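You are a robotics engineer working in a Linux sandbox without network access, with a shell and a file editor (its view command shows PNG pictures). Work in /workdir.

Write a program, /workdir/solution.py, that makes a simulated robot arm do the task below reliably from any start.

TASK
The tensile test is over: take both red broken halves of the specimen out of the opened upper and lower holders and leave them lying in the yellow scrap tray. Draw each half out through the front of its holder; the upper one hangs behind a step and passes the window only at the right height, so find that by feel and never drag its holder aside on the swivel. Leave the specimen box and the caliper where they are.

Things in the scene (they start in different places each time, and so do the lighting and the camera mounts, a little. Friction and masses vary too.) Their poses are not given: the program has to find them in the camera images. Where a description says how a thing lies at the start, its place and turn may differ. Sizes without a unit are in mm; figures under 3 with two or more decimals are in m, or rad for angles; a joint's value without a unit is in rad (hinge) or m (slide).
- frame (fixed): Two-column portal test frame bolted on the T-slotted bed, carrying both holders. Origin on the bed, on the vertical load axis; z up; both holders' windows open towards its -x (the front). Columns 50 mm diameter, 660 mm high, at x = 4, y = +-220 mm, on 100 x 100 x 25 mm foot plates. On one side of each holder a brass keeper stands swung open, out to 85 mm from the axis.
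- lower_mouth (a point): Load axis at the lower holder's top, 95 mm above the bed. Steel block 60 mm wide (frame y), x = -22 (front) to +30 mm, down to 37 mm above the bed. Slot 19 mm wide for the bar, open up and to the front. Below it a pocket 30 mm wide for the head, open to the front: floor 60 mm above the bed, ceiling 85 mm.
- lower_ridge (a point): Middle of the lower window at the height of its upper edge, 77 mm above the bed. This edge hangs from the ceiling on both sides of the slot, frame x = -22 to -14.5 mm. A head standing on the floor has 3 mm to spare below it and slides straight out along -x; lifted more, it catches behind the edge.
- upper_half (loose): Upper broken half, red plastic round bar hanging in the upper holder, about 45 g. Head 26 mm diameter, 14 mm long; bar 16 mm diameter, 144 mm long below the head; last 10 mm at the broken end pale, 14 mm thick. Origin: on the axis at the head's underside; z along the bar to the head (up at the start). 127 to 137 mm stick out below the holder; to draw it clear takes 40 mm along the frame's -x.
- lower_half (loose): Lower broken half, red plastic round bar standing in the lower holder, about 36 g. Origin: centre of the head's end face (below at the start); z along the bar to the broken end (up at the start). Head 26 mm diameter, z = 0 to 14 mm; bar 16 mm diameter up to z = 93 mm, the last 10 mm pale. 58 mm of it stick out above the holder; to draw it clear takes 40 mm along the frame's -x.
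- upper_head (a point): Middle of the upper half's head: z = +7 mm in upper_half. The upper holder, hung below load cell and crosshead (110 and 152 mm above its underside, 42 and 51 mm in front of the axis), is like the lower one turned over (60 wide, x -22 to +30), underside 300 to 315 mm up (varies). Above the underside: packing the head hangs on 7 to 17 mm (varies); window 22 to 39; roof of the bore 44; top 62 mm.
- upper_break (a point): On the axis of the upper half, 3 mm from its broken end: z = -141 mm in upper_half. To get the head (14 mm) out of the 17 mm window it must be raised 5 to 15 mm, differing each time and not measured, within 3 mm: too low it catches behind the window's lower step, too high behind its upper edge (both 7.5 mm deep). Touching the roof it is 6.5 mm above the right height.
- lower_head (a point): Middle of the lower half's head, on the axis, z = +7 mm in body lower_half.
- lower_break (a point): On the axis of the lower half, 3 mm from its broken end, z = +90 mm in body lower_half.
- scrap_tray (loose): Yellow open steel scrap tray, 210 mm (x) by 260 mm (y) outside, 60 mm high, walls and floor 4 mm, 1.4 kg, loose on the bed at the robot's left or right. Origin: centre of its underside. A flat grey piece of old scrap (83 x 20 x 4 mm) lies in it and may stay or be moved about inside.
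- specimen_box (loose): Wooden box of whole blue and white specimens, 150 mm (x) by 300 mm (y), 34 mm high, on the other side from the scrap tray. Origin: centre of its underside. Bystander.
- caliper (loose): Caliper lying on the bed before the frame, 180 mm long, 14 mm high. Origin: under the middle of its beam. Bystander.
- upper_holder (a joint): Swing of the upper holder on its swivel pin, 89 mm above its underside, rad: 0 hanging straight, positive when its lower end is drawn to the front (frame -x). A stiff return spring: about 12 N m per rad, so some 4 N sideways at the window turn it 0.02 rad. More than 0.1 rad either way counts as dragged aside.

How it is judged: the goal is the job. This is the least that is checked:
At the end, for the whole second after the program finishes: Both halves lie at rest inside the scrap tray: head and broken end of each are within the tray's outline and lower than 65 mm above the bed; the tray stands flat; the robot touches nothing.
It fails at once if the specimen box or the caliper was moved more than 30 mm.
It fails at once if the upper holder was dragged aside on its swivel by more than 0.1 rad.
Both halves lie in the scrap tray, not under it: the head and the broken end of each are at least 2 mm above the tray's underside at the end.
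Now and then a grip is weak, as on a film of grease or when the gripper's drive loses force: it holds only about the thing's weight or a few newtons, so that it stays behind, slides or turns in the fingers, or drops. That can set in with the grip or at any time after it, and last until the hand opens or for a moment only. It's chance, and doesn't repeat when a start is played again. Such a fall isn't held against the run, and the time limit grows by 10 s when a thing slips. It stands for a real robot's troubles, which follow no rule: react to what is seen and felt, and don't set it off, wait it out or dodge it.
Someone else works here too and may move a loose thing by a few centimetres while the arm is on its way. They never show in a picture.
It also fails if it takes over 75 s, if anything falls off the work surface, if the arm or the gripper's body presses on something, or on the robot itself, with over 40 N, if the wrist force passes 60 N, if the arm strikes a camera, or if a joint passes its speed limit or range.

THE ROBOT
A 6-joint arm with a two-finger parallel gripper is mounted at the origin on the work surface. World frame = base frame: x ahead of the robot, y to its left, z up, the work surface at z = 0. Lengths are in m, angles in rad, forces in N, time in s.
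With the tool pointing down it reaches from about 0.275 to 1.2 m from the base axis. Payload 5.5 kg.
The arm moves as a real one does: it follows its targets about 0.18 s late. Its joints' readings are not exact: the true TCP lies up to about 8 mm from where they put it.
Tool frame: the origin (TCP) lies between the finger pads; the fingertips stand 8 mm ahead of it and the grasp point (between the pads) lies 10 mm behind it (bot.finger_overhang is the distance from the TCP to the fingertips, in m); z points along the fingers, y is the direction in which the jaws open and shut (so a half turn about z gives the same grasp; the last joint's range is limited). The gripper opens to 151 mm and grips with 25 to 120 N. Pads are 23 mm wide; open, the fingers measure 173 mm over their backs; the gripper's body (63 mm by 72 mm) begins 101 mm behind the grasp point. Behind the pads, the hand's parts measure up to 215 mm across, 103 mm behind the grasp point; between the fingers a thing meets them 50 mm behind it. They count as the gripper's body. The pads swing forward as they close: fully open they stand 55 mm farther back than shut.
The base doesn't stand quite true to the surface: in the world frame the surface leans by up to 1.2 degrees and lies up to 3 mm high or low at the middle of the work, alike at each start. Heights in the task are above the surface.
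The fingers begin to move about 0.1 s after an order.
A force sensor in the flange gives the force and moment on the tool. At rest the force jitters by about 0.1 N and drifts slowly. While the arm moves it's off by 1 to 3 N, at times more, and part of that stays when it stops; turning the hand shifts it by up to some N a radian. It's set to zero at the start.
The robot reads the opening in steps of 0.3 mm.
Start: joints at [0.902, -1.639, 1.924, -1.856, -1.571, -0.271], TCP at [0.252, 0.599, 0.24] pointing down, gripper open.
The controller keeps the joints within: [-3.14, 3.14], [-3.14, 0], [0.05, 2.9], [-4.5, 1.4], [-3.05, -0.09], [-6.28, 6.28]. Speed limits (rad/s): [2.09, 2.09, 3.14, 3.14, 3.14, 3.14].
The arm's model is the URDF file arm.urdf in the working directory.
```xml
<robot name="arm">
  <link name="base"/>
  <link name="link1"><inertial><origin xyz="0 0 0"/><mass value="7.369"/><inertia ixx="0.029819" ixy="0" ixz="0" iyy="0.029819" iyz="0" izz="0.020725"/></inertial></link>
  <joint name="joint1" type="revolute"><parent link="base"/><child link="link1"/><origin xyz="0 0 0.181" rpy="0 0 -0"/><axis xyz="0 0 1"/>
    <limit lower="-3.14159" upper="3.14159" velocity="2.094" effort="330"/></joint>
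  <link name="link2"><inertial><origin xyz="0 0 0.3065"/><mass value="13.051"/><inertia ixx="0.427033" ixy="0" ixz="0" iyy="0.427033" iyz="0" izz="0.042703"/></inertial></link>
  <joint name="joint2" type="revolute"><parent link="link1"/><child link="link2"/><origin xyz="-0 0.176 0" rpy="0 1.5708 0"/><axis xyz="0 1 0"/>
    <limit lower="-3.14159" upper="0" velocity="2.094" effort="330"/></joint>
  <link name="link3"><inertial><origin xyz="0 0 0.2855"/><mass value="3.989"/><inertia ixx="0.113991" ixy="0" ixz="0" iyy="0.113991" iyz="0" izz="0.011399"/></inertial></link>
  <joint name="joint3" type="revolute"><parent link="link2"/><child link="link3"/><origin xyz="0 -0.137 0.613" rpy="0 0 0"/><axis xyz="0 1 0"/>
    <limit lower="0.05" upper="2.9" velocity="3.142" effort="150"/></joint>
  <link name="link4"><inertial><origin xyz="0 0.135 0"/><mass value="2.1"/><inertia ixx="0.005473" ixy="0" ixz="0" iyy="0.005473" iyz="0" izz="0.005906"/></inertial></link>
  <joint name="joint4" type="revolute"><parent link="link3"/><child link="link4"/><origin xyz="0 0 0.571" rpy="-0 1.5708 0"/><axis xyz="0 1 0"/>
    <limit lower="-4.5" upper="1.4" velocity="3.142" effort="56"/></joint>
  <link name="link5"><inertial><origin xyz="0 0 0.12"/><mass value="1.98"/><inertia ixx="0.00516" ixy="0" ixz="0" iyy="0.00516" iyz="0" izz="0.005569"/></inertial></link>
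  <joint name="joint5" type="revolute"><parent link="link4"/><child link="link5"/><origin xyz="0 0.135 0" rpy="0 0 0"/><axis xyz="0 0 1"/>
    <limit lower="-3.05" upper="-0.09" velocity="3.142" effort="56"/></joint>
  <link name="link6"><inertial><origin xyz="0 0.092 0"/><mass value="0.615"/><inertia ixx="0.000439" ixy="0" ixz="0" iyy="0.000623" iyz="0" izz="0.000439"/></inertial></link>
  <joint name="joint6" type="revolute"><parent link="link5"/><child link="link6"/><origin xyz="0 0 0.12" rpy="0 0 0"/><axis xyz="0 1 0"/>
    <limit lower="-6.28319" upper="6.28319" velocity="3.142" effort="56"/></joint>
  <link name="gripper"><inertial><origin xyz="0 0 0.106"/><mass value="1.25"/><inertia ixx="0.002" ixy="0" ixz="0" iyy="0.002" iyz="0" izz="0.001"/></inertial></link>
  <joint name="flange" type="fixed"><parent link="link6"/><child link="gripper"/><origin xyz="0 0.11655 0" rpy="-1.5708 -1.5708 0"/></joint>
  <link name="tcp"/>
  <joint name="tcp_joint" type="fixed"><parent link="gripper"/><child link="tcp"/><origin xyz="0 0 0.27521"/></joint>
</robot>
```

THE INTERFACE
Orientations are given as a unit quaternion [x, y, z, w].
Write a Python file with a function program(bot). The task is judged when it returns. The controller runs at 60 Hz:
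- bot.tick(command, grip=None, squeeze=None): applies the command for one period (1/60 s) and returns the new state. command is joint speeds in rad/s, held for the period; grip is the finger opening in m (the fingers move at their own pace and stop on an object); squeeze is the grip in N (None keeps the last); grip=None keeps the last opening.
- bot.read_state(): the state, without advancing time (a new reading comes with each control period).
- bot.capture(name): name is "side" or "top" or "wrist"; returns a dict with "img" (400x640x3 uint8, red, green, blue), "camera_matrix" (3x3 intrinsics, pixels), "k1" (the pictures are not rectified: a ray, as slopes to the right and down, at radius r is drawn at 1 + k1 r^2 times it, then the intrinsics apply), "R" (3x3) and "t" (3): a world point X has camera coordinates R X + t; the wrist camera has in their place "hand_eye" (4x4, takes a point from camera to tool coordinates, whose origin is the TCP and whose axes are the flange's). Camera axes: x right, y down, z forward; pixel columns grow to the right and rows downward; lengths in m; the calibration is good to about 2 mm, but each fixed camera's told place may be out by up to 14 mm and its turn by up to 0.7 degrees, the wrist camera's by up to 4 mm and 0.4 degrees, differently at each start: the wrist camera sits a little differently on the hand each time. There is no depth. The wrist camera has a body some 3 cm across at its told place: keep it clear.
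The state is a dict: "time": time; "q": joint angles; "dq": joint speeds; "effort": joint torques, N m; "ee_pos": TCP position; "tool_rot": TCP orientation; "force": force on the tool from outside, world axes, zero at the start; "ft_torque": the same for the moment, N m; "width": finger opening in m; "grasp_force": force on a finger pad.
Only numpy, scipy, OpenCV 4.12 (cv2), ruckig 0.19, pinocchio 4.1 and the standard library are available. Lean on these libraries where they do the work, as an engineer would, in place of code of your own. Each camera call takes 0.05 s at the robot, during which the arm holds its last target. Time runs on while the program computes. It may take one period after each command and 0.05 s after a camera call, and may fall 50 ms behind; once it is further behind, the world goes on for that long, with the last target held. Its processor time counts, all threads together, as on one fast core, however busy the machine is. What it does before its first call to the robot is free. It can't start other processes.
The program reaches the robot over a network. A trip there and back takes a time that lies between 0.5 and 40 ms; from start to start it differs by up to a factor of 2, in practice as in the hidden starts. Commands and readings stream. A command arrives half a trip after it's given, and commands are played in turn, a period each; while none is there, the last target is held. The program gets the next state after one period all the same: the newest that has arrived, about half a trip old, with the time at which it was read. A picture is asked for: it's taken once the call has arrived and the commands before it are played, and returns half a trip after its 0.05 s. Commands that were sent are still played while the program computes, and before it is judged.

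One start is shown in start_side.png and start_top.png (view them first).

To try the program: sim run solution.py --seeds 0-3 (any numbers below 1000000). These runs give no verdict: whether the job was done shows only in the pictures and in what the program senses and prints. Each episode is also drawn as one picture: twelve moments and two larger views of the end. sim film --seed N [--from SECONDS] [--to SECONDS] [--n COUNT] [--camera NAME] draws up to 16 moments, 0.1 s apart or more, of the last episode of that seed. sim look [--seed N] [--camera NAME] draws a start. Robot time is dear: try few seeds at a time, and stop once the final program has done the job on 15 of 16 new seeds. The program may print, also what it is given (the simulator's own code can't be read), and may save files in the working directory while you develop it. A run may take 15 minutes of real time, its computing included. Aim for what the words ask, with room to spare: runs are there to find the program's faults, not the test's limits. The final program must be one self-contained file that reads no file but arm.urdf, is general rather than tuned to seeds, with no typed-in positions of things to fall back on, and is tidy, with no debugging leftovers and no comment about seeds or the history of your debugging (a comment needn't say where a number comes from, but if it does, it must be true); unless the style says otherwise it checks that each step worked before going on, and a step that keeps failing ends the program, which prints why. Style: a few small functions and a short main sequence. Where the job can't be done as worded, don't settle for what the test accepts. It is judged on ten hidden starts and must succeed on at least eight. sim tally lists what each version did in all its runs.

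View /workdir/start_side.png

View /workdir/start_top.png

```bash
cd /workdir; ls -la; sim --help; nproc; python3 -V; cat arm.urdf | head -5
```

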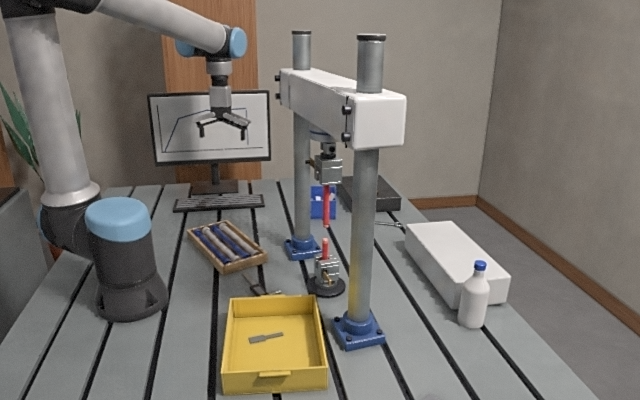

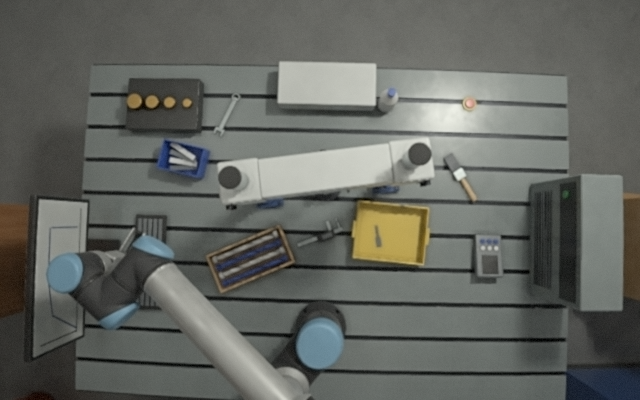

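```text
total 680
drwxr-xr-x  3 agent agent   4096 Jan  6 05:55 .
drwxr-xr-x 23 root  root    4096 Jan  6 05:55 ..
-rw-r--r--  1 agent agent   2863 Jan  1  1970 arm.urdf
drwxr-xr-x  2 agent agent   4096 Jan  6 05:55 pics
-rw-r--r--  1 agent agent 357603 Jan  1  1970 start_side.png
-rw-r--r--  1 agent agent 315747 Jan  1  1970 start_top.png
usage: sim [-h] {run,look,film,tally} ...

positional arguments:
  {run,look,film,tally}

options:
  -h, --help            show this help message and exit
4
Python 3.13.15
<robot name="arm">
  <link name="base"/>
  <link name="link1"><inertial><origin xyz="0 0 0"/><mass value="7.369"/><inertia ixx="0.029819" ixy="0" ixz="0" iyy="0.029819" iyz="0" izz="0.020725"/></inertial></link>
  <joint name="joint1" type="revolute"><parent link="base"/><child link="link1"/><origin xyz="0 0 0.181" rpy="0 0 -0"/><axis xyz="0 0 1"/>
    <limit lower="-3.14159" upper="3.14159" velocity="2.094" effort="330"/></joint>
```

```bash
cd /workdir; sim run --help; sim look --help; sim film --help; ls pics; for s in 1 2 3 4 5 6; do sim look --seed $s; done; ls pics
```

```text
usage: sim run [-h] [--seeds SEEDS] [--film] program

positional arguments:
  program

options:
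  -h, --help     show this help message and exit
  --seeds SEEDS
  --film
usage: sim look [-h] [--seed SEED] [--camera CAMERA]

options:
  -h, --help       show this help message and exit
  --seed SEED
  --camera CAMERA
usage: sim film [-h] [--seed SEED] [--from START] [--to STOP] [--n N]
                [--camera CAMERA]

options:
  -h, --help       show this help message and exit
  --seed SEED
  --from START
  --to STOP
  --n N
  --camera CAMERA
picture: /workdir/pics/look_1.png
picture: /workdir/pics/look_2.png
picture: /workdir/pics/look_3.png
picture: /workdir/pics/look_4.png
picture: /workdir/pics/look_5.png
picture: /workdir/pics/look_6.png
look_1.png
look_2.png
look_3.png
look_4.png
look_5.png
look_6.png
```

```bash
cd /workdir; python3 -c "
import cv2,numpy as np
im=[cv2.imread(f'pics/look_{i}.png') for i in range(1,7)]
print(im[0].shape)
cv2.imwrite('pics/m.png',np.vstack([np.hstack(im[i:i+2]) for i in (0,2,4)]) if im[0].shape[1]<700 else np.vstack(im[:4]))"
```

View /workdir/pics/m.png

```text
(400, 640, 3)
```

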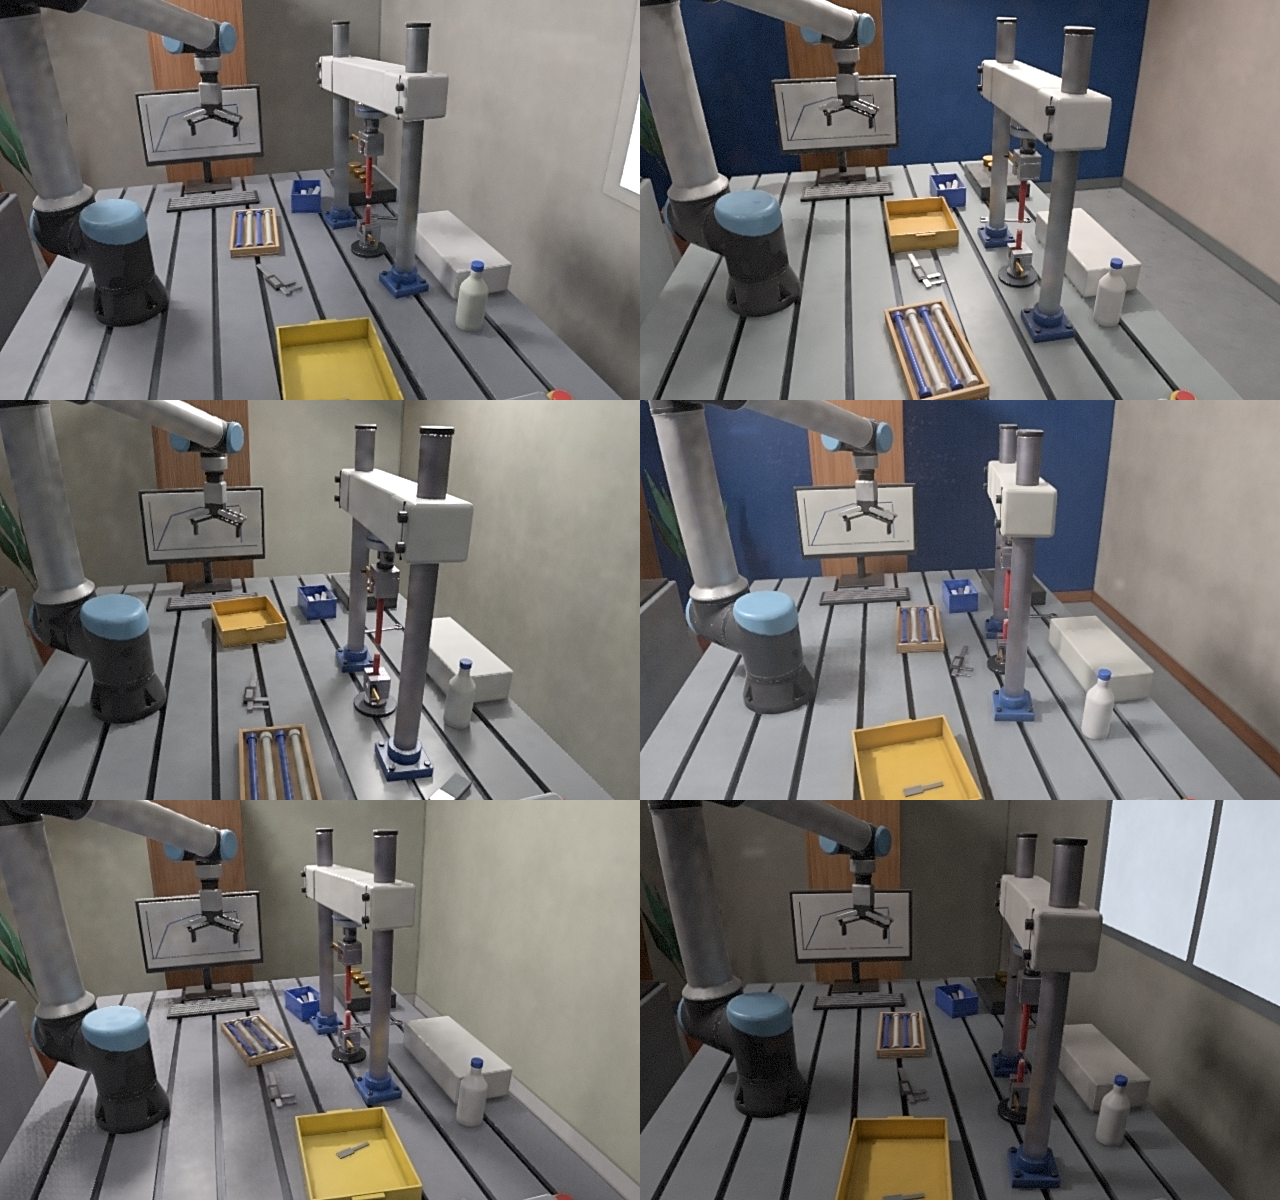

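```bash
cd /workdir; for s in 1 2 3 4 5 6 7 8; do sim look --seed $s --camera top; done; ls pics; mkdir -p d; cat > cap.py <<'E'
import pickle,numpy as np,time
def program(bot):
    np.set_printoptions(precision=4,suppress=True)
    o={n:bot.capture(n) for n in ('side','top','wrist')}
    o['s']=bot.read_state()
    for n in ('side','top','wrist'):
        print(n,{k:v for k,v in o[n].items() if k!='img'})
    print(o['s'],bot.finger_overhang,dir(bot))
    pickle.dump(o,open('d/cap0.pkl','wb'))
E
sim run cap.py --seeds 0; ls d pics
```

```text
picture: /workdir/pics/look_7.png
picture: /workdir/pics/look_8.png
picture: /workdir/pics/look_9.png
picture: /workdir/pics/look_10.png
picture: /workdir/pics/look_11.png
picture: /workdir/pics/look_12.png
picture: /workdir/pics/look_13.png
picture: /workdir/pics/look_14.png
look_1.png
look_10.png
look_11.png
look_12.png
look_13.png
look_14.png
look_2.png
look_3.png
look_4.png
look_5.png
look_6.png
look_7.png
look_8.png
look_9.png
m.png
seed 0: ran (1.47 s)
  peaks (forces smoothed over 0.04 s; joint_speed as a share of its limit): {'wrist_N': 0.03, 'joint_speed': 0.0}
  printed:
    side {'camera_matrix': array([[455.5116,   0.    , 312.7532],
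           [  0.    , 455.5116, 204.5561],
           [  0.    ,   0.    ,   1.    ]]), 'k1': -0.10661873105608397, 'R': array([[ 0.9816, -0.1903,  0.0154],
           [-0.059 , -0.3789, -0.9236],
           [ 0.1815,  0.9057, -0.3831]]), 't': array([-0.4909,  0.2388,  1.1728])}
    top {'camera_matrix': array([[440.9203,   0.    , 325.1347],
           [  0.    , 440.9203, 193.8655],
           [  0.    ,   0.    ,   1.    ]]), 'k1': -0.08228849836760727, 'R': array([[-0.0131, -0.9999,  0.0102],
           [-0.9974,  0.0123, -0.0706],
           [ 0.0705, -0.0111, -0.9975]]), 't': array([-0.0226,  0.5097,  1.6398])}
    wrist {'camera_matrix': array([[363.9389,   0.    , 315.6234],
           [  0.    , 363.9389, 200.0525],
           [  0.    ,   0.    ,   1.    ]]), 'k1': -0.07872273165101788, 'hand_eye': array([[ 0.0002, -0.9339, -0.3577,  0.0979],
           [ 1.    ,  0.0003, -0.0003,  0.0017],
           [ 0.0004, -0.3577,  0.9339, -0.2149],
           [ 0.    ,  0.    ,  0.    ,  1.    ]])}
    {'time': 0.1667, 'q': array([ 0.902 , -1.6387,  1.9242, -1.8563, -1.5708, -0.271 ]), 'dq': array([ 0.0001,  0.0045, -0.0014, -0.003 ,  0.0025, -0.0004]), 'effort': array([  0.556 , -40.563 , -47.0751,  -4.4874,   0.0417,  -0.0005]), 'ee_pos': array([0.2518, 0.5992, 0.24  ]), 'tool_rot': array([ 0.8329,  0.5534, -0.    ,  0.    ]), 'force': array([0.1269, 0.0134, 0.0682]), 'ft_torque': array([0.0049, 0.0073, 0.0056]), 'grasp_force': 0.0, 'width': 0.1508} 0.008 ['IKError', '__class__', '__delattr__', '__dict__', '__dir__', '__doc__', '__eq__', '__format__', '__ge__', '__getattribute__', '__getstate__', '__gt__', '__hash__', '__init__', '__init_subclass__', '__le__', '__lt__', '__module__', '__ne__', '__new__', '__reduce__', '__reduce_ex__', '__repr__', '__setattr__', '__sizeof__', '__str__', '__subclasshook__', '__weakref__', 'capture', 'finger_overhang', 'read_state', 'tick']
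1 run
d:
cap0.pkl

pics:
look_1.png
look_10.png
look_11.png
look_12.png
look_13.png
look_14.png
look_2.png
look_3.png
look_4.png
look_5.png
look_6.png
look_7.png
look_8.png
look_9.png
m.png
```

```bash
cd /workdir; python3 -c "
import cv2,numpy as np,pickle
im=[cv2.imread(f'pics/look_{i}.png') for i in range(7,15)]
cv2.imwrite('pics/m.png',np.vstack([np.hstack(im[i:i+2]) for i in (0,2,4,6)]))
o=pickle.load(open('d/cap0.pkl','rb'))
cv2.imwrite('pics/w.png',o['wrist']['img'][...,::-1])
for n in ('side','top'): print(-o[n]['R'].T@o[n]['t'])"
```

View /workdir/pics/m.png

View /workdir/pics/w.png

```text
[ 0.28307436 -1.06514808  0.67742133]
[ 0.39250747 -0.01062866  1.67185625]
```

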